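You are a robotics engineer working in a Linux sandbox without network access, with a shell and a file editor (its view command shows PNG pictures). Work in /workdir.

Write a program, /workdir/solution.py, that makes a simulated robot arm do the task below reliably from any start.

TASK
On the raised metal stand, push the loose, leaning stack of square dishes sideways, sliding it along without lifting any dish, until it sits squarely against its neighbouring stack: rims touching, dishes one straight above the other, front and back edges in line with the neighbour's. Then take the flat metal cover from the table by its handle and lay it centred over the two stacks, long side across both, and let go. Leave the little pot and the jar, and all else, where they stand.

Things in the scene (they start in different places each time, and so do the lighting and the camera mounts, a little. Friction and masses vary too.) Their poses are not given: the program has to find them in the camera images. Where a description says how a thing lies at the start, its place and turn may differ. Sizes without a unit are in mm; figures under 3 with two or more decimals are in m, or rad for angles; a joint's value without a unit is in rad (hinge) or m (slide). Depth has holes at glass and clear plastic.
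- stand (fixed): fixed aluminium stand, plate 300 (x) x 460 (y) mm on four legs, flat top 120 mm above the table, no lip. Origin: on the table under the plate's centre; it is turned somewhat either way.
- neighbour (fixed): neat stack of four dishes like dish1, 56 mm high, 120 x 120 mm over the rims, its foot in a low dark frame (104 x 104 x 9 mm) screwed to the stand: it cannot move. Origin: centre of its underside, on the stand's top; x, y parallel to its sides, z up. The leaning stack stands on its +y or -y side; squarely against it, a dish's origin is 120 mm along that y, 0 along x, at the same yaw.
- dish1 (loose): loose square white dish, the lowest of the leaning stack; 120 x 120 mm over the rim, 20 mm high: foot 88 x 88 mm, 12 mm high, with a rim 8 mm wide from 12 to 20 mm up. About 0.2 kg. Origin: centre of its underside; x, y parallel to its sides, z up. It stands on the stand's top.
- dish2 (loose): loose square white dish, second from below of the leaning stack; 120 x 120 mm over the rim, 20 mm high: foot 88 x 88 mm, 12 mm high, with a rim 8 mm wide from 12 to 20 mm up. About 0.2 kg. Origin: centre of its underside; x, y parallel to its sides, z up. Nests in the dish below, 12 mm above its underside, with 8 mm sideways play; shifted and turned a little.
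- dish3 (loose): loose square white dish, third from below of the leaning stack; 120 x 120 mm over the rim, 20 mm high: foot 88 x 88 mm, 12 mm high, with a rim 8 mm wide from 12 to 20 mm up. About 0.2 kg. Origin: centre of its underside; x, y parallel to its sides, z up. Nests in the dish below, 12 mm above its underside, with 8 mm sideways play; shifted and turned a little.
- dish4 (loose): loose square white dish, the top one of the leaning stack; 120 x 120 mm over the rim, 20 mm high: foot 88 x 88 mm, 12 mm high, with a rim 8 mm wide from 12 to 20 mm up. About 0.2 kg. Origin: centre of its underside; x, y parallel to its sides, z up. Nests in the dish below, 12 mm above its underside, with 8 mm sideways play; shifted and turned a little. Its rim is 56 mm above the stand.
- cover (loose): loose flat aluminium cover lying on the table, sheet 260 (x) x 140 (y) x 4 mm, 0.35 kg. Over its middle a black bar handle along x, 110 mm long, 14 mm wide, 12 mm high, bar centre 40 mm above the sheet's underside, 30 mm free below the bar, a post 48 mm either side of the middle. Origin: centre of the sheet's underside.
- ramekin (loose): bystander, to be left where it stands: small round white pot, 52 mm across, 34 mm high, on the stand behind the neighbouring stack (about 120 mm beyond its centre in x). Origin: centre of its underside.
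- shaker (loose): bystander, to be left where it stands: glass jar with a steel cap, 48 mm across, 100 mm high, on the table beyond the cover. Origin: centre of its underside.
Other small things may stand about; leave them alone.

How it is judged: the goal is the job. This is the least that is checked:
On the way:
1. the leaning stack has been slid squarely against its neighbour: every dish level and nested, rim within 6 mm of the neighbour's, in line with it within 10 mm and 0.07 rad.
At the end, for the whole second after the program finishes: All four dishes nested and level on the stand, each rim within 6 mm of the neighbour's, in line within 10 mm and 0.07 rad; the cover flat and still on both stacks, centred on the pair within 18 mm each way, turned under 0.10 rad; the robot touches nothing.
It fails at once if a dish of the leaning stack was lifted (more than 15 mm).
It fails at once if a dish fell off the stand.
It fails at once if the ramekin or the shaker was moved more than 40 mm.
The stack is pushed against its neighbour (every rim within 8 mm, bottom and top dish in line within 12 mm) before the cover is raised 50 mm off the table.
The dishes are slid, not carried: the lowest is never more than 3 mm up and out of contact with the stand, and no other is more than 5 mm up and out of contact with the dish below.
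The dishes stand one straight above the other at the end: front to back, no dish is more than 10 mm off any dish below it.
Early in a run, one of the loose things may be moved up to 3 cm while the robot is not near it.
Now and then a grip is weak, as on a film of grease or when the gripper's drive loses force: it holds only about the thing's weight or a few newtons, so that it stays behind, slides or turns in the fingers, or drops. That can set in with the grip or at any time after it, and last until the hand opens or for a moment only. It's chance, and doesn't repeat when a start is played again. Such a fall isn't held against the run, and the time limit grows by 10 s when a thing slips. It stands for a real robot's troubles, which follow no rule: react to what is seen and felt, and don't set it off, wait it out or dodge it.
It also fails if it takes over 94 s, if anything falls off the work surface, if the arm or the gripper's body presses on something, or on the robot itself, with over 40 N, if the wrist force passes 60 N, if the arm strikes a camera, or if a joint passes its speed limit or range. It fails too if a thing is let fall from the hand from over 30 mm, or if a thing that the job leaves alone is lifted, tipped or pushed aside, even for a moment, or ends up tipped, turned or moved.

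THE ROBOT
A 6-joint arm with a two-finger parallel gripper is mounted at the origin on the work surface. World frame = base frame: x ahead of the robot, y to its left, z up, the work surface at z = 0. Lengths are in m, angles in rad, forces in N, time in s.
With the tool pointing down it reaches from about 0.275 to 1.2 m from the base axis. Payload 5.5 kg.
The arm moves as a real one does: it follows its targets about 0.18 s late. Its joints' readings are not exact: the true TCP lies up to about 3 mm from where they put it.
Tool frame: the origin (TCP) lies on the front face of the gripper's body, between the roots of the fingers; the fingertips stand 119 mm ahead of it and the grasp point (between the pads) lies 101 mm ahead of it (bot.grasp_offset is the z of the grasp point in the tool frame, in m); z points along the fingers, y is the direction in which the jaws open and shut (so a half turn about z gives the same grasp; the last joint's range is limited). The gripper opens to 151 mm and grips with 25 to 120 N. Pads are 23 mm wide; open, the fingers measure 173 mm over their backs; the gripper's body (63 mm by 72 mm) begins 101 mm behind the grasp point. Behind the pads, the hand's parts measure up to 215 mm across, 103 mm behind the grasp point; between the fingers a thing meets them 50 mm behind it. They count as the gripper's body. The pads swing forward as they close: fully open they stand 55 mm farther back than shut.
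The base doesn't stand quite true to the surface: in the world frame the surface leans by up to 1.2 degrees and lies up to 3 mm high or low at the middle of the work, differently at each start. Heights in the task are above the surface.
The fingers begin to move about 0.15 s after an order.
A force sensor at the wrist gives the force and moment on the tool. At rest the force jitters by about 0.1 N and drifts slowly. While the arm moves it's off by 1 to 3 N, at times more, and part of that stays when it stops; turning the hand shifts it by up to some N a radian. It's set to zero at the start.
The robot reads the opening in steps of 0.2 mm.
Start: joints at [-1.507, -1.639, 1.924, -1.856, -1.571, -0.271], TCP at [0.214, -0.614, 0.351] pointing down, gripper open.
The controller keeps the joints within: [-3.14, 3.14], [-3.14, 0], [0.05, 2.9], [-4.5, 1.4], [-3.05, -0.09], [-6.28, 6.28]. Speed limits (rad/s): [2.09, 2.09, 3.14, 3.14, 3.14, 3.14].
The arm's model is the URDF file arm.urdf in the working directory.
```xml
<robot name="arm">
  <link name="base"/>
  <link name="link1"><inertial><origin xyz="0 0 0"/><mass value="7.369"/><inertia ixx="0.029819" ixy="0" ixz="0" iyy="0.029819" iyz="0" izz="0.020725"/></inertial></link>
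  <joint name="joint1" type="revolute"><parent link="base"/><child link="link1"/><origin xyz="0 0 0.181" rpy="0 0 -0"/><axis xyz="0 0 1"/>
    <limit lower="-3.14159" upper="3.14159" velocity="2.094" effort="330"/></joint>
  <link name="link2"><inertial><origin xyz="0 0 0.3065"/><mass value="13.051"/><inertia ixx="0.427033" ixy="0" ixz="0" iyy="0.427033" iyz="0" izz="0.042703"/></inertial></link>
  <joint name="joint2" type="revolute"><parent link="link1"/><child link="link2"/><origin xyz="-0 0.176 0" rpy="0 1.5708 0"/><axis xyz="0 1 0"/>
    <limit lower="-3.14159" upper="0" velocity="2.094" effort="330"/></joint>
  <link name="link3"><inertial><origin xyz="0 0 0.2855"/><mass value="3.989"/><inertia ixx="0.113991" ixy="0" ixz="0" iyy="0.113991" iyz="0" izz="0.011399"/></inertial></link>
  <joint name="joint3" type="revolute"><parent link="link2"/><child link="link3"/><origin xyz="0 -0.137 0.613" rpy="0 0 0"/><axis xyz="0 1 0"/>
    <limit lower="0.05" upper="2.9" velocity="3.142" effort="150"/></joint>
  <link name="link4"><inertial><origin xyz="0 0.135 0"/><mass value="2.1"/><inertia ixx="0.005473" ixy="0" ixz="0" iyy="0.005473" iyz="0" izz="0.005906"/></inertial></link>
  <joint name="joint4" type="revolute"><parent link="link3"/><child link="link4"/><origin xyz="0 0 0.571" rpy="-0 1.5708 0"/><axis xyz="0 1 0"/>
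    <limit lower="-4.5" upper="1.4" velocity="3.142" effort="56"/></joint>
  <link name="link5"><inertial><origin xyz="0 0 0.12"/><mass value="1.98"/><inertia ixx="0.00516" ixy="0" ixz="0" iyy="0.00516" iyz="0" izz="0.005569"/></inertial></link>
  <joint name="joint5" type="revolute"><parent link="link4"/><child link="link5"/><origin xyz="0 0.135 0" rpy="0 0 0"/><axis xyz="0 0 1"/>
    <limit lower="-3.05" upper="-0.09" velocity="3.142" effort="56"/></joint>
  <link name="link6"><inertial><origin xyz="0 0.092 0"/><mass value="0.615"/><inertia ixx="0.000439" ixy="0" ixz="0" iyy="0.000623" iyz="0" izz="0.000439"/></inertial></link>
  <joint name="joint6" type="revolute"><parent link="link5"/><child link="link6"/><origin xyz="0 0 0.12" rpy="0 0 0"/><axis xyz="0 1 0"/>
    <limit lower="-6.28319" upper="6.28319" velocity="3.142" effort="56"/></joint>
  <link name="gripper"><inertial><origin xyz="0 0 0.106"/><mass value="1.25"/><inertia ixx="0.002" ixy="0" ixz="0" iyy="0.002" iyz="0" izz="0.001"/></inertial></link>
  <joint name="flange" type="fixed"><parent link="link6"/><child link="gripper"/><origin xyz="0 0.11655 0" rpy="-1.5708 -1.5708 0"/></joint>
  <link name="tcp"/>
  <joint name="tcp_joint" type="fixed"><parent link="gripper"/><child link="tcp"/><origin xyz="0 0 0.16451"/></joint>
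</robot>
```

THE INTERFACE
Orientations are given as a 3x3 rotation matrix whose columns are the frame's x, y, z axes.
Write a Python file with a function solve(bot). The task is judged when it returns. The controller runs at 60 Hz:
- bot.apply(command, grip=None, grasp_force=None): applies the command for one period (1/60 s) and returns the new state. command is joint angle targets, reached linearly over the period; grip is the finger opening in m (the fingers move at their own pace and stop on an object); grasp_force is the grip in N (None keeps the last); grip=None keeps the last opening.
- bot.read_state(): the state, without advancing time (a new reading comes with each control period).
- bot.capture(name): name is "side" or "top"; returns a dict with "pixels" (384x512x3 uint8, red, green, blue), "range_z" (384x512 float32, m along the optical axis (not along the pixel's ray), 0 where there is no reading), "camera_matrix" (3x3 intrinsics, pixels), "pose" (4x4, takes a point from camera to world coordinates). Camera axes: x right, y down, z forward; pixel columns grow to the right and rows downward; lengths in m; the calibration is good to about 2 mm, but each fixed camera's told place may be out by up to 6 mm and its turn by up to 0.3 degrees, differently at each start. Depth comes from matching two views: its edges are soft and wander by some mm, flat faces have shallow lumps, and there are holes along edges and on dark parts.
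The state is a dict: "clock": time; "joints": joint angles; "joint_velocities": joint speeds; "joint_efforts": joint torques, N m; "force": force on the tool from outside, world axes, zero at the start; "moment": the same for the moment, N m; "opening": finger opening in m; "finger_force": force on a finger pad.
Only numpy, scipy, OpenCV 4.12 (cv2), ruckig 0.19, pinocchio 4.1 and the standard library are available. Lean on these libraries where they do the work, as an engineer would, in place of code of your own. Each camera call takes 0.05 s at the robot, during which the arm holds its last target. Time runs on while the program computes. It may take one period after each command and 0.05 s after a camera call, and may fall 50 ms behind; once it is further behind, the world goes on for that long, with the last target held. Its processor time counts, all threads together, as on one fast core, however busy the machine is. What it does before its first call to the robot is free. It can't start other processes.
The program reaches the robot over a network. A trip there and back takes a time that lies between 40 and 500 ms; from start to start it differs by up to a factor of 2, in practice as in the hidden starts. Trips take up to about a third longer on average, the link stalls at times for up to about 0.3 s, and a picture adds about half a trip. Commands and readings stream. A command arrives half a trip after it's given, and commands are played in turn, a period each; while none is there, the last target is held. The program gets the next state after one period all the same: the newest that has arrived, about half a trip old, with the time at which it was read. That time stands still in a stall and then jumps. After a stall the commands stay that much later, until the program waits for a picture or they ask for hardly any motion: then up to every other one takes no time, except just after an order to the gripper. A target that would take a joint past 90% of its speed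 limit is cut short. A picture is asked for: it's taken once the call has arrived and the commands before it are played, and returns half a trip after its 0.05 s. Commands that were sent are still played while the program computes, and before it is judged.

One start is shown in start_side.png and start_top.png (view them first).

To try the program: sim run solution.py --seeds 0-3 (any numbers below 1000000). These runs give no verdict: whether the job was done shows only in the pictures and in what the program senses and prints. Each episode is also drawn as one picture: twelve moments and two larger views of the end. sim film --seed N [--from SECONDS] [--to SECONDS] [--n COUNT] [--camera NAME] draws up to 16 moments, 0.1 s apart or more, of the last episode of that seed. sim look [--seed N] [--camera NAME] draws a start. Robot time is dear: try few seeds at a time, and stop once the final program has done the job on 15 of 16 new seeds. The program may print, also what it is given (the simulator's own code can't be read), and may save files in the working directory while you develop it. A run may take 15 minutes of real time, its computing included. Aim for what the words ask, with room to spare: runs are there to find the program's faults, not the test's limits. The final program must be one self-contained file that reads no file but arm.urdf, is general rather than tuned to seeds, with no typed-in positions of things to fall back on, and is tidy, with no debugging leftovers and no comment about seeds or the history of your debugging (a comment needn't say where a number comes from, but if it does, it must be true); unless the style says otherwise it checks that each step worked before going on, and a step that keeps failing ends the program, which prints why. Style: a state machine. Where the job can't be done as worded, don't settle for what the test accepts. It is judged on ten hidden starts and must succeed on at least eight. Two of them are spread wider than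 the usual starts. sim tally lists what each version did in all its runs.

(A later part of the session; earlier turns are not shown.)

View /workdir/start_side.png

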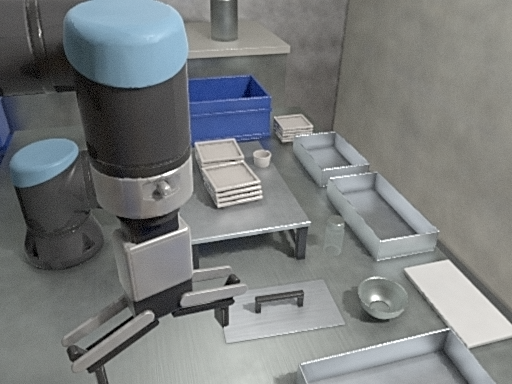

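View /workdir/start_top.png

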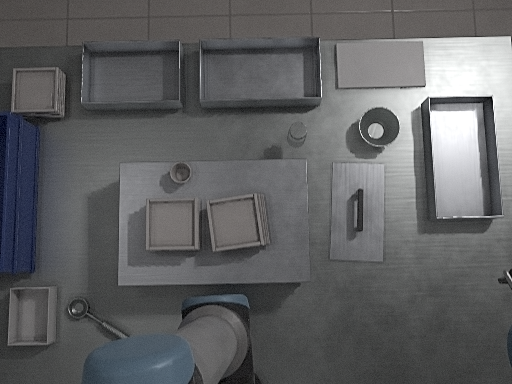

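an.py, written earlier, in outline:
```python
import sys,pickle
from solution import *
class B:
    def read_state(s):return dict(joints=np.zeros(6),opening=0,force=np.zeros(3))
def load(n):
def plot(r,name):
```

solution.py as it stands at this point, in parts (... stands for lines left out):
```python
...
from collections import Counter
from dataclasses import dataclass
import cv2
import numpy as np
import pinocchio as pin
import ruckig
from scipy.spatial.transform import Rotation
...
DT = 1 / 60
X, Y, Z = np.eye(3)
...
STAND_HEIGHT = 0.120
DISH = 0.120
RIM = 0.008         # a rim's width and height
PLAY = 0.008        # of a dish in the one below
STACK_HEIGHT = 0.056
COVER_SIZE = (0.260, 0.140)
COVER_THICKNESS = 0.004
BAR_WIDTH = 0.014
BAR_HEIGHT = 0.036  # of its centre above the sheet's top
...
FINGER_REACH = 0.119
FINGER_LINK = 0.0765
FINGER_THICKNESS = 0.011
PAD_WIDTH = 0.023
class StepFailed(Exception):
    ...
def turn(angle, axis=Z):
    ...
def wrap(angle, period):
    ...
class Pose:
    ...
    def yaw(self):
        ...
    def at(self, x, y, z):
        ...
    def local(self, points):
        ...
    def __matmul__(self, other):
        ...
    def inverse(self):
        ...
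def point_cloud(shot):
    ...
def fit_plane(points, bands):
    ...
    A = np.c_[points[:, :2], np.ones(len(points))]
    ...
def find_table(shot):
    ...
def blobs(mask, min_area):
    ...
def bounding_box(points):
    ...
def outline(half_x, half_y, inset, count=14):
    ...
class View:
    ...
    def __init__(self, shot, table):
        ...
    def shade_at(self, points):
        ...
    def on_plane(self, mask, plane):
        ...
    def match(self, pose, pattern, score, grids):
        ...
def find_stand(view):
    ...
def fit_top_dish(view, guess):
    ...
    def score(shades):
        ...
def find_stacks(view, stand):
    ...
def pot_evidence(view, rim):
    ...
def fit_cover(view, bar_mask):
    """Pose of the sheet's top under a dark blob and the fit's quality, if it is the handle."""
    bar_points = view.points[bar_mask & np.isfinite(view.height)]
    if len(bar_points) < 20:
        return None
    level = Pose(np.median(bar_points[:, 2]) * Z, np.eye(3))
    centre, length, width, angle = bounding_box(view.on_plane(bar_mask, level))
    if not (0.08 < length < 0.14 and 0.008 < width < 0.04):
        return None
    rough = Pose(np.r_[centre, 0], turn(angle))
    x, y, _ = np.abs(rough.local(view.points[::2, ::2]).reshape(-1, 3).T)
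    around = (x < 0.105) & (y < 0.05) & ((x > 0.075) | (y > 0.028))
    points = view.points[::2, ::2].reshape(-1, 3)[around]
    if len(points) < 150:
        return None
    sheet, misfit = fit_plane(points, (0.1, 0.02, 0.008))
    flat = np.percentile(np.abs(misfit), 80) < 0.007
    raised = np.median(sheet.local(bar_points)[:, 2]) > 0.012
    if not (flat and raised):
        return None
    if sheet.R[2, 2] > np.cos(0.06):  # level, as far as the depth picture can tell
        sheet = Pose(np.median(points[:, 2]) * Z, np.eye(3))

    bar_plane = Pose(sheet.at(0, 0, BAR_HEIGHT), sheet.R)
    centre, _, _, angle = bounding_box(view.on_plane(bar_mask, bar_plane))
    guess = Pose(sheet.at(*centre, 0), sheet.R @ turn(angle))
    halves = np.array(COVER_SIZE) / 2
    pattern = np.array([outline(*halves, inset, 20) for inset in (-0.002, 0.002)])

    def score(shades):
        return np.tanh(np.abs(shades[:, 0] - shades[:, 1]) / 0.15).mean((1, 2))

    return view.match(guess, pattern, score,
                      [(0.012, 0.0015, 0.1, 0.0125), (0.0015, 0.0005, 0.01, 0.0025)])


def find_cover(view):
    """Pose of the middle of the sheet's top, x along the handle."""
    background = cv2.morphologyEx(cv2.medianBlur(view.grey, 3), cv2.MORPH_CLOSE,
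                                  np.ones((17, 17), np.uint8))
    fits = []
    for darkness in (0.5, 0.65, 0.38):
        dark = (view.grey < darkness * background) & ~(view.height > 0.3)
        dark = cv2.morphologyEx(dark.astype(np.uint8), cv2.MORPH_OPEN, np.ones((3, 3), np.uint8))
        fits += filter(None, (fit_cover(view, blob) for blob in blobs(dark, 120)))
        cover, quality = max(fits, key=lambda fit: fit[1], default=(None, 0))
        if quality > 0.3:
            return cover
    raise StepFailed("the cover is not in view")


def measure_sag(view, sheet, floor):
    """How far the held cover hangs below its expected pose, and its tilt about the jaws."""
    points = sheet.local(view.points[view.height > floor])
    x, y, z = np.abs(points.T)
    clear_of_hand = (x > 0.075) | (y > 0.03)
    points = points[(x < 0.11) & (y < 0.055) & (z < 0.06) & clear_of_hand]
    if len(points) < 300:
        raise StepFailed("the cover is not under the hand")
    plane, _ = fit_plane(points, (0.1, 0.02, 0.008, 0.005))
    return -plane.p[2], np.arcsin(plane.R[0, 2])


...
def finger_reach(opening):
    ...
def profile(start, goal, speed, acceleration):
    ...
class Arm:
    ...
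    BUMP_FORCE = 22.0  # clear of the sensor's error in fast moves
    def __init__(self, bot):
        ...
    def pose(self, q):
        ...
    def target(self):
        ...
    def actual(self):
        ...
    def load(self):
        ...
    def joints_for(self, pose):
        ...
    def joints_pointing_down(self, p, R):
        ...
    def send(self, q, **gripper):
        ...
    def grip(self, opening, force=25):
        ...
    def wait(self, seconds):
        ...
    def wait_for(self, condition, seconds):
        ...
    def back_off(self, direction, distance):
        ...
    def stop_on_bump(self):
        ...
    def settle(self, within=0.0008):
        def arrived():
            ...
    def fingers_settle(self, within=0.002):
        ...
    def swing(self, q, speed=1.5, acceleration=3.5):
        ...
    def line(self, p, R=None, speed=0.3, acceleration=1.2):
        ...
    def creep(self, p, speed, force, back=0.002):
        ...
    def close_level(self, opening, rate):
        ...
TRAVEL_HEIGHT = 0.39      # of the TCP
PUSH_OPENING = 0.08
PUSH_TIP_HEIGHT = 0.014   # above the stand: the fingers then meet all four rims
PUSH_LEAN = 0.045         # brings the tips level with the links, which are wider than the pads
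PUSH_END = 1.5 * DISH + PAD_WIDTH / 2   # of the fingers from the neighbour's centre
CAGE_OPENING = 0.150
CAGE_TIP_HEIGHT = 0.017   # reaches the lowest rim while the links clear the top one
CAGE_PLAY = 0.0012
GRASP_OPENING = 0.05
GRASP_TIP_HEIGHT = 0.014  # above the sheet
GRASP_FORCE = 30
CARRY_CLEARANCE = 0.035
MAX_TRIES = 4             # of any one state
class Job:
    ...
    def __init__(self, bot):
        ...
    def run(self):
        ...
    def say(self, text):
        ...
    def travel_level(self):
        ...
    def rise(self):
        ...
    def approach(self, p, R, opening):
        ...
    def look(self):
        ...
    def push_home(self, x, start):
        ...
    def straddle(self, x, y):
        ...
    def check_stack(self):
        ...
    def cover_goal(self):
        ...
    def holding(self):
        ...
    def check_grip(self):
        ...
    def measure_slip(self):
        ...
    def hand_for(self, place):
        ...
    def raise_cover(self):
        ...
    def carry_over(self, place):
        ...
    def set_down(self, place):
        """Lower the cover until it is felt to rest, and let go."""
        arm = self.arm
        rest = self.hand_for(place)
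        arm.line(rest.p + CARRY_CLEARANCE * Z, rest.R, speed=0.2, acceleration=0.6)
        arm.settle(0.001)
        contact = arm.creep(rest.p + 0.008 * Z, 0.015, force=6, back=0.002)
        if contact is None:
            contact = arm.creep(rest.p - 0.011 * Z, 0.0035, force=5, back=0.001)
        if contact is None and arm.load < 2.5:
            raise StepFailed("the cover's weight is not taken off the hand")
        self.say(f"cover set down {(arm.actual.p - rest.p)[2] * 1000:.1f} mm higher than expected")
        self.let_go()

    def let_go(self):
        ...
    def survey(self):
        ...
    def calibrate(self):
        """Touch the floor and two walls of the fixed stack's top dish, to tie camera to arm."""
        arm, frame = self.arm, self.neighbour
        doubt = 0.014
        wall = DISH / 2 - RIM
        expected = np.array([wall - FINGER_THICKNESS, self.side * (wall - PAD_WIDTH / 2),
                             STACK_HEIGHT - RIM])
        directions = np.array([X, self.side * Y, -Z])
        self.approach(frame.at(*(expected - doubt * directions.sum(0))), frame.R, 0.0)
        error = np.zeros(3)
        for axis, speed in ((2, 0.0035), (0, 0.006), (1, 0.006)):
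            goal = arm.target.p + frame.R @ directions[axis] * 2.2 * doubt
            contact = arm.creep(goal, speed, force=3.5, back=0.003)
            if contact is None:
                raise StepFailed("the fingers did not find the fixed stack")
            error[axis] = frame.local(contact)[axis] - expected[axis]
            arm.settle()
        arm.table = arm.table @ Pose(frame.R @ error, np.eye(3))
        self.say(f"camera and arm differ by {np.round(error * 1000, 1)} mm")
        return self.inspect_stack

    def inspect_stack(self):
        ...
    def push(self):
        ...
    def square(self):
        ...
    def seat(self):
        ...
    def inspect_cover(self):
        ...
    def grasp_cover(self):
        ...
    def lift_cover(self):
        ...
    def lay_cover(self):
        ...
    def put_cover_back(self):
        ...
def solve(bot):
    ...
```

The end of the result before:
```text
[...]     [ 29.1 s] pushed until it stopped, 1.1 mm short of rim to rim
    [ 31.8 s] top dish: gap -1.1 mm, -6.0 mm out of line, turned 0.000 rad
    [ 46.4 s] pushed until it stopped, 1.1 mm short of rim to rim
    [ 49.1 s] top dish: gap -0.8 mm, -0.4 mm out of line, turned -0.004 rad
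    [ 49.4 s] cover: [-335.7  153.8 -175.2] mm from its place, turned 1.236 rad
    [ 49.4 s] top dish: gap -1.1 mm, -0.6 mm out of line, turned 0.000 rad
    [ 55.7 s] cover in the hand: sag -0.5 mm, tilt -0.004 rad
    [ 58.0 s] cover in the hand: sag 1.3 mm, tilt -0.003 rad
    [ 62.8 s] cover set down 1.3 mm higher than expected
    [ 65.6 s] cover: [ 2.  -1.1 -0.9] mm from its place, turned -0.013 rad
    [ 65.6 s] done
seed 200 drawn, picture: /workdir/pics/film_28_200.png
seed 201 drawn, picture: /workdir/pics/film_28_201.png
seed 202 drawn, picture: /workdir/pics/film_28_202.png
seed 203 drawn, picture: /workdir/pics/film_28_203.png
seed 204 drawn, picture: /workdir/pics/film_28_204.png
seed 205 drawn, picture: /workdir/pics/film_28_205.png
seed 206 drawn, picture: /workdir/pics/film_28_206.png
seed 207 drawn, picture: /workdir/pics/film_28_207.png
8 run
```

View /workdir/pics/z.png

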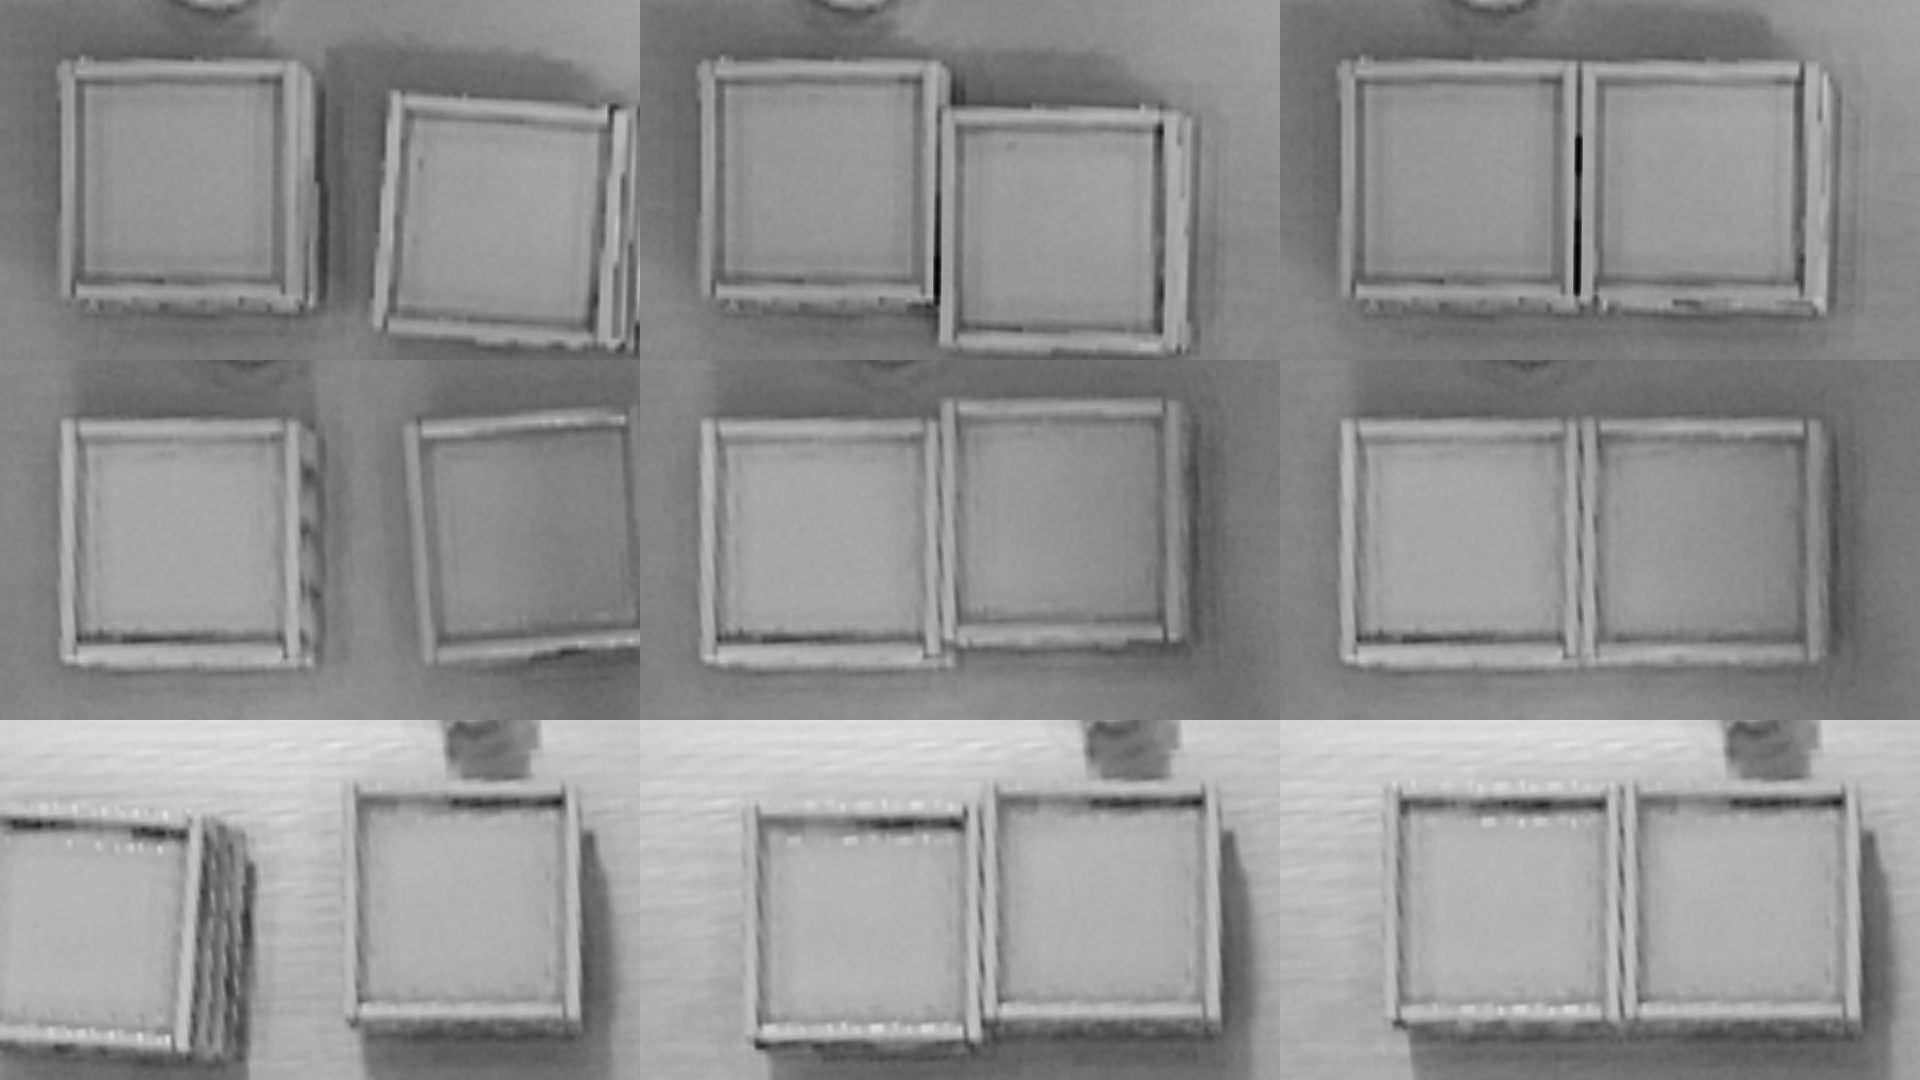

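```bash
cd /workdir; python3 - <<'E'
def rep(a,b):
    global s
    assert a in s,a
    s=s.replace(a,b)
s=open('part2.py').read()
rep("        doubt = 0.014\n","        doubt = np.array([0.016, 0.016, 0.020])  # how far out the camera may be\n")
rep("* 2.2 * doubt\n","* 2 * doubt[axis]\n")
rep('''f"cover set down {(arm.actual.p - rest.p)[2] * 1000:.1f} mm higher than expected"''','''f"cover set down, height {(arm.actual.p - rest.p)[2] * 1000:+.1f} mm from plan"''')
open('part2.py','w').write(s)
E
cat part1.py part2.py > solution.py; sim run solution.py --seeds 300-307 > a.txt; grep -v "in the hand\|drawn" a.txt
```

```text
seed 300: ran (68.25 s, 0.59 s of it while the program computed)
  peaks (forces smoothed over 0.04 s; joint_speed as a share of its limit): {'wrist_N': 12.88, 'joint_speed': 0.72}
  printed:
    [ 16.9 s] camera and arm differ by [ 1.6 -0.8  0.1] mm
    [ 19.1 s] top dish: gap 67.4 mm, 0.6 mm out of line, turned 0.013 rad
    [ 29.2 s] pushed until it stopped, 1.4 mm short of rim to rim
    [ 31.9 s] top dish: gap 0.9 mm, -0.3 mm out of line, turned -0.012 rad
    [ 46.0 s] pushed until it stopped, 1.3 mm short of rim to rim
    [ 49.0 s] top dish: gap 1.2 mm, 0.2 mm out of line, turned -0.008 rad
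    [ 49.3 s] cover: [-346.6    7.3 -177.2] mm from its place, turned -0.915 rad
    [ 49.3 s] top dish: gap 1.2 mm, 0.3 mm out of line, turned -0.012 rad
    [ 63.6 s] cover set down, height -0.4 mm from plan
    [ 66.2 s] inspect_cover failed: the cover is not in view
    [ 66.4 s] inspect_cover failed: the cover is not in view
    [ 66.5 s] inspect_cover failed: the cover is not in view
    [ 66.7 s] inspect_cover failed: the cover is not in view
    [ 66.7 s] giving up at inspect_cover: the cover is not in view
seed 301: ran (68.42 s, 0.59 s of it while the program computed)
  peaks (forces smoothed over 0.04 s; joint_speed as a share of its limit): {'wrist_N': 12.75, 'joint_speed': 0.72}
  printed:
    [ 17.7 s] camera and arm differ by [1.3 6.2 0.1] mm
    [ 20.0 s] top dish: gap 66.7 mm, 18.3 mm out of line, turned 0.054 rad
    [ 30.7 s] pushed until it stopped, 1.1 mm short of rim to rim
    [ 33.5 s] top dish: gap -0.7 mm, 15.4 mm out of line, turned -0.004 rad
    [ 47.9 s] pushed until it stopped, 1.2 mm short of rim to rim
    [ 50.8 s] top dish: gap 0.7 mm, -0.7 mm out of line, turned -0.004 rad
    [ 51.0 s] cover: [-433.5  200.4 -175.7] mm from its place, turned 1.182 rad
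    [ 51.0 s] top dish: gap -0.8 mm, -0.7 mm out of line, turned -0.005 rad
    [ 64.3 s] cover set down, height +1.6 mm from plan
    [ 67.0 s] cover: [ 2.5  1.3 -1.2] mm from its place, turned -0.020 rad
    [ 67.0 s] done
seed 302: ran (61.91 s, 0.66 s of it while the program computed)
  peaks (forces smoothed over 0.04 s; joint_speed as a share of its limit): {'wrist_N': 13.09, 'joint_speed': 0.71}
  printed:
    [ 13.2 s] camera and arm differ by [-7.1  2.8  6.3] mm
    [ 15.4 s] top dish: gap 18.8 mm, 13.0 mm out of line, turned 0.095 rad
    [ 23.6 s] pushed until it stopped, 0.7 mm short of rim to rim
    [ 25.9 s] top dish: gap 0.2 mm, 21.6 mm out of line, turned -0.001 rad
    [ 41.3 s] pushed until it stopped, 0.7 mm short of rim to rim
    [ 43.7 s] top dish: gap 0.4 mm, 1.3 mm out of line, turned -0.005 rad
    [ 43.9 s] cover: [-444.8   60.3 -175.8] mm from its place, turned 1.144 rad
    [ 43.9 s] top dish: gap 0.4 mm, 1.7 mm out of line, turned -0.005 rad
    [ 57.9 s] cover set down, height +0.8 mm from plan
    [ 60.5 s] cover: [ 1.6 -0.8 -0.1] mm from its place, turned -0.012 rad
    [ 60.5 s] done
seed 303: ran (67.48 s, 0.62 s of it while the program computed)
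  peaks (forces smoothed over 0.04 s; joint_speed as a share of its limit): {'wrist_N': 13.42, 'joint_speed': 0.72}
  printed:
    [ 14.7 s] camera and arm differ by [-5.4 -2.2  3.7] mm
    [ 17.0 s] top dish: gap 80.2 mm, 13.8 mm out of line, turned -0.130 rad
    [ 28.1 s] pushed until it stopped, 1.4 mm short of rim to rim
    [ 30.9 s] top dish: gap 0.9 mm, 19.4 mm out of line, turned -0.005 rad
    [ 45.9 s] pushed until it stopped, 1.4 mm short of rim to rim
    [ 48.7 s] top dish: gap 1.1 mm, 0.9 mm out of line, turned -0.021 rad
    [ 49.0 s] cover: [-287.1 -105.4 -176.9] mm from its place, turned -1.471 rad
    [ 49.0 s] top dish: gap 1.4 mm, 1.1 mm out of line, turned -0.017 rad
    [ 63.3 s] cover set down, height -0.8 mm from plan
    [ 66.0 s] cover: [1.5 1.8 0.5] mm from its place, turned -0.012 rad
    [ 66.0 s] done
seed 304: ran (69.54 s, 0.63 s of it while the program computed)
  peaks (forces smoothed over 0.04 s; joint_speed as a share of its limit): {'wrist_N': 13.38, 'joint_speed': 0.71}
  printed:
    [ 18.1 s] camera and arm differ by [-2.4 -8.   0.9] mm
    [ 20.5 s] top dish: gap 59.7 mm, -8.2 mm out of line, turned -0.163 rad
    [ 30.2 s] pushed until it stopped, 0.8 mm short of rim to rim
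    [ 32.6 s] top dish: gap 0.3 mm, -17.5 mm out of line, turned -0.004 rad
    [ 47.4 s] pushed until it stopped, 0.8 mm short of rim to rim
    [ 49.8 s] top dish: gap 0.5 mm, -0.4 mm out of line, turned -0.008 rad
    [ 50.1 s] cover: [-547.7  178.3 -176.6] mm from its place, turned -1.212 rad
    [ 50.1 s] top dish: gap 0.8 mm, -0.4 mm out of line, turned -0.008 rad
    [ 65.1 s] cover set down, height -2.4 mm from plan
    [ 68.1 s] cover: [ 1.8 -0.9  0.5] mm from its place, turned -0.001 rad
    [ 68.1 s] done
seed 305: ran (67.29 s, 0.6 s of it while the program computed)
  peaks (forces smoothed over 0.04 s; joint_speed as a share of its limit): {'wrist_N': 13.58, 'joint_speed': 0.72}
  printed:
    [ 16.2 s] camera and arm differ by [-3.4 -5.5 -1.1] mm
    [ 18.4 s] top dish: gap 56.3 mm, 12.3 mm out of line, turned -0.083 rad
    [ 28.2 s] pushed until it stopped, 0.9 mm short of rim to rim
    [ 31.1 s] top dish: gap -1.5 mm, 15.7 mm out of line, turned 0.000 rad
    [ 45.5 s] pushed until it stopped, 0.9 mm short of rim to rim
    [ 48.2 s] top dish: gap 0.5 mm, -0.1 mm out of line, turned 0.000 rad
    [ 48.5 s] cover: [-412.1  -34.  -177.5] mm from its place, turned 0.208 rad
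    [ 48.5 s] top dish: gap 0.8 mm, -0.0 mm out of line, turned 0.000 rad
    [ 63.2 s] cover set down, height -2.2 mm from plan
    [ 65.8 s] cover: [-1.5  2.1 -0.7] mm from its place, turned 0.004 rad
    [ 65.8 s] done
seed 306: ran (76.33 s, 0.66 s of it while the program computed)
  peaks (forces smoothed over 0.04 s; joint_speed as a share of its limit): {'wrist_N': 12.82, 'joint_speed': 0.72}
  printed:
    [ 16.3 s] camera and arm differ by [-1.  -2.3  1.9] mm
    [ 18.8 s] top dish: gap 67.1 mm, 14.0 mm out of line, turned 0.055 rad
    [ 29.3 s] pushed until it stopped, 1.1 mm short of rim to rim
    [ 32.1 s] top dish: gap -0.3 mm, 8.8 mm out of line, turned -0.004 rad
    [ 46.9 s] pushed until it stopped, 1.2 mm short of rim to rim
    [ 49.6 s] top dish: gap -0.2 mm, -0.2 mm out of line, turned -0.004 rad
    [ 49.9 s] cover: [-457.2  156.5 -175.4] mm from its place, turned 0.887 rad
    [ 49.9 s] top dish: gap -0.5 mm, -0.4 mm out of line, turned -0.004 rad
    [ 55.5 s] lift_cover failed: the handle is not between the fingers
    [ 58.0 s] cover: [-443.1  145.  -175.4] mm from its place, turned 0.882 rad
    [ 58.0 s] top dish: gap -0.5 mm, -0.4 mm out of line, turned -0.004 rad
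    [ 71.9 s] cover set down, height +0.5 mm from plan
    [ 74.6 s] cover: [ 1.7 -0.9 -0.6] mm from its place, turned -0.030 rad
    [ 74.6 s] done
seed 307: ran (81.73 s, 1.0 s of it while the program computed)
  peaks (forces smoothed over 0.04 s; joint_speed as a share of its limit): {'wrist_N': 13.51, 'joint_speed': 0.72}
  printed:
    [ 13.6 s] camera and arm differ by [-2.3 -8.   4.4] mm
    [ 16.1 s] top dish: gap 93.0 mm, 3.9 mm out of line, turned 0.088 rad
    [ 27.5 s] pushed until it stopped, 0.9 mm short of rim to rim
    [ 30.2 s] top dish: gap -0.6 mm, -3.8 mm out of line, turned -0.008 rad
    [ 44.5 s] pushed until it stopped, 0.9 mm short of rim to rim
    [ 47.2 s] top dish: gap -0.5 mm, -0.7 mm out of line, turned -0.004 rad
    [ 47.5 s] cover: [-461.9  202.6 -176. ] mm from its place, turned -0.512 rad
    [ 47.5 s] top dish: gap -0.6 mm, -0.3 mm out of line, turned -0.008 rad
    [ 52.9 s] lift_cover failed: the handle is not between the fingers
    [ 55.3 s] cover: [-463.   203.8 -175.3] mm from its place, turned -0.523 rad
    [ 55.3 s] top dish: gap -0.5 mm, -0.2 mm out of line, turned -0.012 rad
    [ 60.4 s] lift_cover failed: the handle is not between the fingers
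    [ 62.9 s] cover: [-465.3  205.7 -175.1] mm from its place, turned -0.536 rad
    [ 62.9 s] top dish: gap -0.6 mm, -0.7 mm out of line, turned -0.004 rad
    [ 77.4 s] cover set down, height -1.3 mm from plan
    [ 80.2 s] cover: [2.4 1.2 0.5] mm from its place, turned -0.003 rad
    [ 80.2 s] done
8 run
```

```bash
cd /workdir; grep drawn a.txt; cat solution.py wrap.py > dev.py; sim run dev.py --seeds 300 | tail -8; sim film --seed 307 --from 59.4 --to 60.9 --n 12 --camera side; cp $(grep "seed 300 drawn" a.txt | awk '{print $NF}') pics/f300.png; cp pics/$(ls -t pics | grep part | head -1) pics/p307.png
```

View /workdir/pics/f300.png

View /workdir/pics/p307.png

```text
seed 300 drawn, picture: /workdir/pics/film_36_300.png
seed 301 drawn, picture: /workdir/pics/film_36_301.png
seed 302 drawn, picture: /workdir/pics/film_36_302.png
seed 303 drawn, picture: /workdir/pics/film_36_303.png
seed 304 drawn, picture: /workdir/pics/film_36_304.png
seed 305 drawn, picture: /workdir/pics/film_36_305.png
seed 306 drawn, picture: /workdir/pics/film_36_306.png
seed 307 drawn, picture: /workdir/pics/film_36_307.png
    [ 66.2 s] inspect_cover failed: the cover is not in view
    [ 66.4 s] inspect_cover failed: the cover is not in view
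    [ 66.5 s] inspect_cover failed: the cover is not in view
    [ 66.7 s] inspect_cover failed: the cover is not in view
    [ 66.7 s] giving up at inspect_cover: the cover is not in view
    LOG 296515
seed 300 drawn, picture: /workdir/pics/film_37_300.png
1 run
picture: /workdir/pics/part_2_307.png
```

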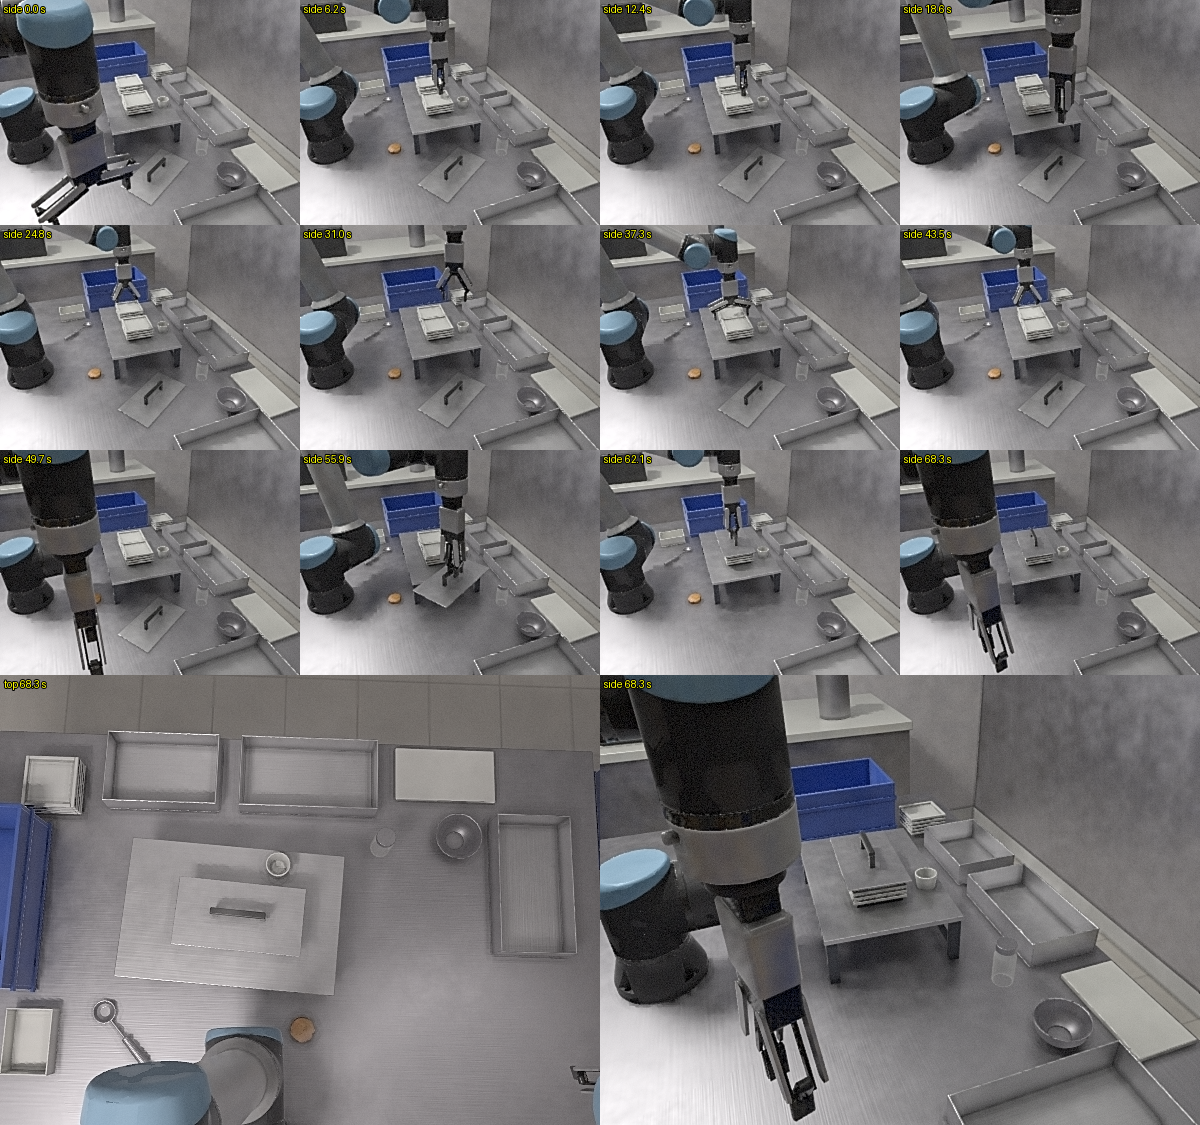

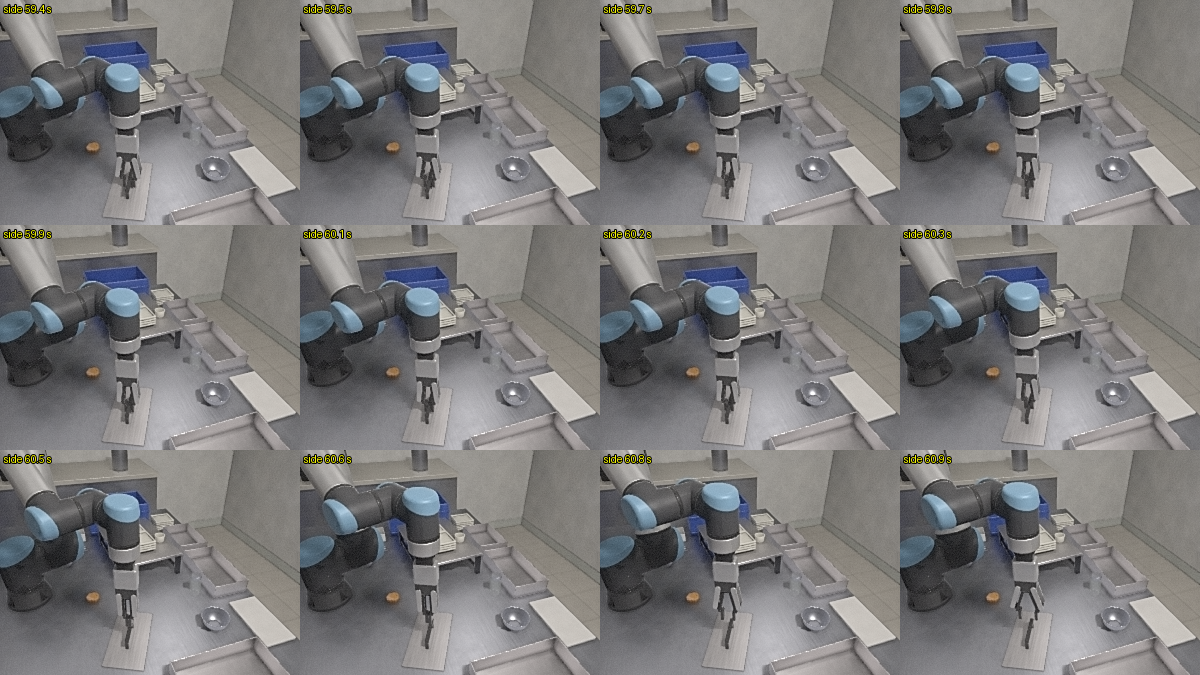

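```bash
cd /workdir; python3 - <<'E'
s=open('part1.py').read()
a=s.index("def find_cover");b=s.index("def measure_sag")
s=s[:a]+'''def handle_masks(view):
    """Pixels that may be the handle: thin and dark, or, as glare can grey it, thin and raised."""
    wider_than_bar = np.ones((17, 17), np.uint8)
    background = cv2.morphologyEx(cv2.medianBlur(view.grey, 3), cv2.MORPH_CLOSE, wider_than_bar)
    height = cv2.medianBlur(np.nan_to_num(view.height).astype(np.float32), 5)
    ridge = cv2.morphologyEx(height, cv2.MORPH_TOPHAT, wider_than_bar)
    masks = [view.grey < darkness * background for darkness in (0.5, 0.65, 0.38)]
    masks += [ridge > rise for rise in (0.018, 0.012)]
    return [cv2.morphologyEx((mask & (height < 0.3)).astype(np.uint8), cv2.MORPH_OPEN,
                             np.ones((3, 3), np.uint8)) for mask in masks]


def find_cover(view):
    """Pose of the middle of the sheet's top, x along the handle."""
    fits = []
    for mask in handle_masks(view):
        fits += filter(None, (fit_cover(view, blob) for blob in blobs(mask, 100)))
        cover, quality = max(fits, key=lambda fit: fit[1], default=(None, 0))
        if quality > 0.5:
            break
    if quality < 0.25:
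        raise StepFailed("the cover is not in view")
    return cover


'''+s[b:]
s=s.replace("Pose of the sheet's top under a dark blob and the fit's quality, if it is the handle.","Pose of the sheet's top under a blob and the fit's quality, if the blob is the handle.")
open('part1.py','w').write(s)
E
cat part1.py part2.py > solution.py
cat > t4.py <<'E'
from an import *
import glob,time
items=[(f,0,pickle.load(open(f,'rb'))['top'][0]) for f in sorted(glob.glob('data/s*.pkl'))]
for f in sorted(glob.glob('data/r*.pkl')):
    c=[(f,t,c) for t,n,c in pickle.load(open(f,'rb'))['caps'] if n=='top'];items+=[c[0],c[-2],c[-1]]
for f,t,c in items:
    v=View(c,find_table(c));t0=time.process_time()
    try:ref=find_cover(v)
    except StepFailed: ref=None
    out='%s %.0f %.2fs '%(f[5:],t,time.process_time()-t0)
    for m in handle_masks(v):
        fits=sorted(filter(None,(fit_cover(v,b) for b in blobs(m,100))),key=lambda x:-x[1])
        out+=' | '+(','.join('%.2f(%.0f)'%(q,1e3*np.linalg.norm(p.p-ref.p) if ref else -1) for p,q in fits) or '-')
    print(out, None if ref is None else (ref.p*1e3).round())
E
python3 t4.py
```

```text
s0.pkl 0 0.09s  | 0.96(0),0.33(650) | 0.96(0),0.33(650),0.23(835) | - | 0.96(0),0.33(867) | 0.96(0),0.35(651) [ 402. -396.    2.]
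s1.pkl 0 0.05s  | 0.96(0) | 0.96(0) | - | 0.96(0),0.28(867) | 0.96(0),0.36(681) [ 376. -384.    4.]
s2.pkl 0 0.05s  | 0.95(0) | 0.95(0) | - | 0.95(0),0.49(696),0.41(781),0.16(400) | 0.95(0),0.15(400) [ 404. -227.    3.]
s3.pkl 0 0.04s  | 0.97(0) | 0.97(0) | 0.27(728) | 0.97(0) | 0.97(0),0.51(667) [ 507. -378.    2.]
s4.pkl 0 0.04s  | 0.93(0) | 0.92(0) | - | 0.92(0),0.26(899),0.20(794) | 0.92(0),0.30(603) [ 350. -355.    3.]
s5.pkl 0 0.12s  | 0.97(0),0.35(653),0.32(852) | 0.97(0),0.32(852) | - | 0.97(0),0.42(870) | 0.97(1),0.34(668) [ 533. -358.    3.]
r290790.pkl 0 0.04s  | 0.97(0) | 0.97(1) | - | 0.97(0) | 0.97(0) [ 482. -352.    3.]
r290790.pkl 54 0.05s  | 0.94(0) | 0.92(2) | - | 0.92(2) | 0.94(0) [ 492. -403.    4.]
r290790.pkl 70 0.05s  | 0.71(0) | 0.71(0) | - | 0.71(0),0.37(616) | 0.71(0) [551.  30. 179.]
r296515.pkl 1 0.05s  | - | 0.88(0) | - | 0.88(0) | 0.88(0) [ 463. -322.    2.]
r296515.pkl 67 0.06s  | - | - | - | 0.67(0) | 0.67(0) [485.  35. 178.]
r296515.pkl 67 0.11s  | - | - | - | 0.68(0),0.21(510) | 0.67(0) [485.  37. 179.]
r311828.pkl 0 0.05s  | 0.95(0) | 0.95(0) | - | 0.95(0),0.47(696) | 0.95(0) [ 404. -227.    3.]
r311828.pkl 51 0.05s  | 0.97(0) | 0.97(0) | - | 0.97(1),0.50(689),0.41(776),0.16(409) | 0.97(0) [ 419. -216.    3.]
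r311828.pkl 66 0.05s  | 0.68(0) | 0.68(0) | - | 0.67(2) | 0.68(0) [481. 199. 179.]
r317740.pkl 0 0.05s  | 0.97(0) | 0.97(0) | - | 0.97(0) | 0.97(0),0.51(675) [ 507. -378.    2.]
r317740.pkl 55 0.05s  | 0.97(0) | 0.97(0) | - | 0.97(0) | 0.97(0),0.51(690) [ 528. -386.    3.]
r317740.pkl 70 0.05s  | 0.69(0) | 0.69(0) | - | 0.69(0),0.38(531) | 0.69(0),0.51(321) [471.  93. 179.]
r319974.pkl 0 0.06s  | 0.96(0) | 0.96(0) | - | 0.96(0),0.25(869) | 0.96(0),0.35(674) [ 402. -396.    2.]
r319974.pkl 51 0.11s  | - | - | - | 0.27(0) | - [224. 450.   1.]
r319974.pkl 58 0.06s  | 0.66(0) | 0.66(0),0.32(367) | - | 0.66(0),0.33(537) | 0.66(0),0.33(369),0.26(632) [454.   1. 180.]
r323211.pkl 0 0.13s  | 0.97(0),0.36(867),0.34(649) | 0.97(0),0.32(857) | - | 0.64(2),0.42(870) | 0.56(2),0.35(659) [ 533. -357.    3.]
r323211.pkl 40 0.10s  | 0.97(0),0.32(831) | 0.97(0),0.31(837) | - | 0.97(0),0.42(850) | 0.97(0) [ 507. -346.    3.]
r323211.pkl 56 0.14s  | 0.70(0),0.33(307),0.33(369) | 0.71(3),0.32(366) | - | 0.71(3),0.43(371) | 0.70(0),0.31(305) [467. 247. 179.]
r328608.pkl 0 0.05s  | 0.90(0) | 0.90(0) | - | 0.90(0),0.37(789) | 0.90(0),0.31(583) [ 363. -349.    3.]
r328608.pkl 74 0.06s  | - | 0.91(0) | - | 0.92(0) | 0.92(1) [ 488. -336.    3.]
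r328608.pkl 84 0.06s  | - | 0.92(0) | - | 0.92(0) | 0.92(0) [ 488. -336.    3.]
r334039.pkl 0 0.09s  | - | 0.88(0),0.34(574) | - | 0.88(0),0.26(777) | 0.88(0) [ 463. -280.    4.]
r334039.pkl 52 0.09s  | - | 0.89(0),0.34(458) | - | 0.89(0),0.26(636) | 0.89(0),0.33(705) [ 492. -106.  123.]
r334039.pkl 66 0.10s  | - | 0.69(0),0.33(350) | - | 0.69(0),0.26(442) | 0.69(0),0.36(357) [494. 155. 180.]
r351956.pkl 0 0.05s  | 0.93(0) | 0.93(0) | - | 0.93(0) | 0.93(0),0.27(597) [ 350. -355.    2.]
r351956.pkl 43 0.05s  | 0.93(0) | 0.93(0) | - | 0.93(0),0.21(807) | 0.93(0) [ 368. -364.    3.]
r351956.pkl 59 0.05s  | 0.54(0) | 0.54(0) | - | 0.54(0),0.20(526) | 0.54(0),0.27(399) [521.  61. 178.]
```

```bash
cd /workdir; python3 - <<'E'
s=open('part1.py').read()
def rep(a,b):
    global s
    assert a in s,a
    s=s.replace(a,b)
rep('''    flat = np.percentile(np.abs(misfit), 80) < 0.007
''','''    past_ends = (y < 0.02)[around]
    flat = past_ends.any() and all(np.percentile(np.abs(part), 80) < 0.007
                                   for part in (misfit, misfit[past_ends]))
''')
rep('''        return np.tanh(np.abs(shades[:, 0] - shades[:, 1]) / 0.15).mean((1, 2))
''','''        """Geometric mean of the four edges' strengths, so that every edge must show."""
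        edges = np.tanh(np.abs(shades[:, 0] - shades[:, 1]) / 0.15).mean(-1)
        return edges.prod(-1) ** 0.25
''')
open('part1.py','w').write(s)
E
cat part1.py part2.py > solution.py; python3 t4.py
```

```text
s0.pkl 0 0.10s  | 0.96(0),0.32(652) | 0.96(0),0.31(650),0.22(835) | - | 0.96(0),0.19(866) | 0.96(0),0.33(652) [ 402. -396.    2.]
s1.pkl 0 0.05s  | 0.96(0) | 0.96(0) | - | 0.96(0),0.24(867) | 0.96(0),0.34(682) [ 376. -384.    4.]
s2.pkl 0 0.05s  | 0.95(0) | 0.95(0) | - | 0.95(0),0.45(696),0.33(780) | 0.95(0) [ 404. -227.    3.]
s3.pkl 0 0.05s  | 0.97(0) | 0.97(0) | - | 0.97(0) | 0.97(0) [ 507. -378.    2.]
s4.pkl 0 0.05s  | 0.93(0) | 0.92(0) | - | 0.92(0),0.19(794),0.18(893) | 0.92(0),0.26(602) [ 350. -355.    3.]
s5.pkl 0 0.11s  | 0.97(0),0.33(654),0.30(857) | 0.97(0),0.30(857) | - | 0.97(0),0.30(869) | 0.97(1),0.31(668) [ 533. -358.    3.]
r290790.pkl 0 0.04s  | 0.97(0) | 0.97(1) | - | 0.97(0) | 0.97(0) [ 482. -352.    3.]
r290790.pkl 54 0.04s  | 0.94(0) | 0.92(2) | - | 0.92(2) | 0.94(0) [ 492. -403.    4.]
r290790.pkl 70 0.05s  | 0.67(0) | 0.67(1) | - | 0.67(0),0.31(618) | 0.67(1) [551.  30. 179.]
r296515.pkl 1 0.05s  | - | 0.88(0) | - | 0.88(0) | 0.88(0) [ 463. -322.    2.]
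r296515.pkl 67 0.06s  | - | - | - | 0.64(0) | 0.65(0) [485.  35. 178.]
r296515.pkl 67 0.10s  | - | - | - | 0.63(0),0.19(512) | 0.64(0) [485.  35. 179.]
r311828.pkl 0 0.04s  | 0.95(0) | 0.95(0) | - | 0.95(0),0.47(697) | 0.95(0) [ 404. -227.    3.]
r311828.pkl 51 0.05s  | 0.97(0) | 0.97(0) | - | 0.97(1),0.45(690) | 0.97(0) [ 419. -216.    3.]
r311828.pkl 66 0.05s  | 0.61(0) | 0.61(0) | - | 0.61(2) | 0.61(0) [481. 199. 179.]
r317740.pkl 0 0.04s  | 0.97(0) | 0.97(0) | - | 0.97(0) | 0.97(0),0.42(675) [ 507. -378.    2.]
r317740.pkl 55 0.04s  | 0.97(0) | 0.97(0) | - | 0.97(0) | 0.97(0),0.44(690) [ 528. -386.    3.]
r317740.pkl 70 0.04s  | 0.63(0) | 0.63(0) | - | 0.63(0),0.32(525) | 0.63(0),0.44(322) [471.  93. 179.]
r319974.pkl 0 0.05s  | 0.96(0) | 0.96(0) | - | 0.96(0),0.16(847) | 0.96(0),0.33(660) [ 402. -396.    2.]
r319974.pkl 51 0.11s  | - | - | - | 0.10(-1) | - None
r319974.pkl 58 0.05s  | 0.62(0) | 0.61(3),0.29(369) | - | 0.61(3),0.23(539) | 0.62(3),0.31(378) [457.   1. 180.]
r323211.pkl 0 0.12s  | 0.97(0),0.33(658),0.30(857) | 0.97(0),0.29(856) | - | 0.63(2),0.30(858) | 0.56(3),0.34(658) [ 533. -357.    3.]
r323211.pkl 40 0.08s  | 0.97(0),0.29(838) | 0.97(0),0.28(836) | - | 0.97(0),0.29(840) | 0.97(0) [ 507. -346.    3.]
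r323211.pkl 56 0.09s  | 0.68(0),0.29(359) | 0.68(0),0.27(358) | - | 0.68(0),0.31(372) | 0.68(0) [466. 245. 179.]
r328608.pkl 0 0.04s  | 0.90(0) | 0.90(0) | - | 0.90(0),0.29(789) | 0.90(0) [ 363. -349.    3.]
r328608.pkl 74 0.06s  | - | 0.91(0) | - | 0.91(0) | 0.92(1) [ 488. -336.    3.]
r328608.pkl 84 0.06s  | - | 0.92(0) | - | 0.92(0) | 0.92(0) [ 488. -336.    3.]
r334039.pkl 0 0.08s  | - | 0.88(0),0.30(576) | - | 0.88(0),0.25(770) | 0.88(0) [ 463. -280.    4.]
r334039.pkl 52 0.09s  | - | 0.89(0),0.31(458) | - | 0.89(0),0.25(636) | 0.89(0),0.23(710) [ 492. -106.  123.]
r334039.pkl 66 0.09s  | - | 0.68(0),0.31(352) | - | 0.68(0),0.25(442) | 0.68(0),0.32(356) [494. 155. 180.]
r351956.pkl 0 0.05s  | 0.93(0) | 0.93(0) | - | 0.93(0) | 0.93(0) [ 350. -355.    2.]
r351956.pkl 43 0.05s  | 0.93(0) | 0.93(0) | - | 0.93(0),0.20(807) | 0.93(0) [ 368. -364.    3.]
r351956.pkl 59 0.05s  | 0.53(0) | 0.53(0) | - | 0.53(0),0.19(526) | 0.53(0) [521.  61. 178.]
```

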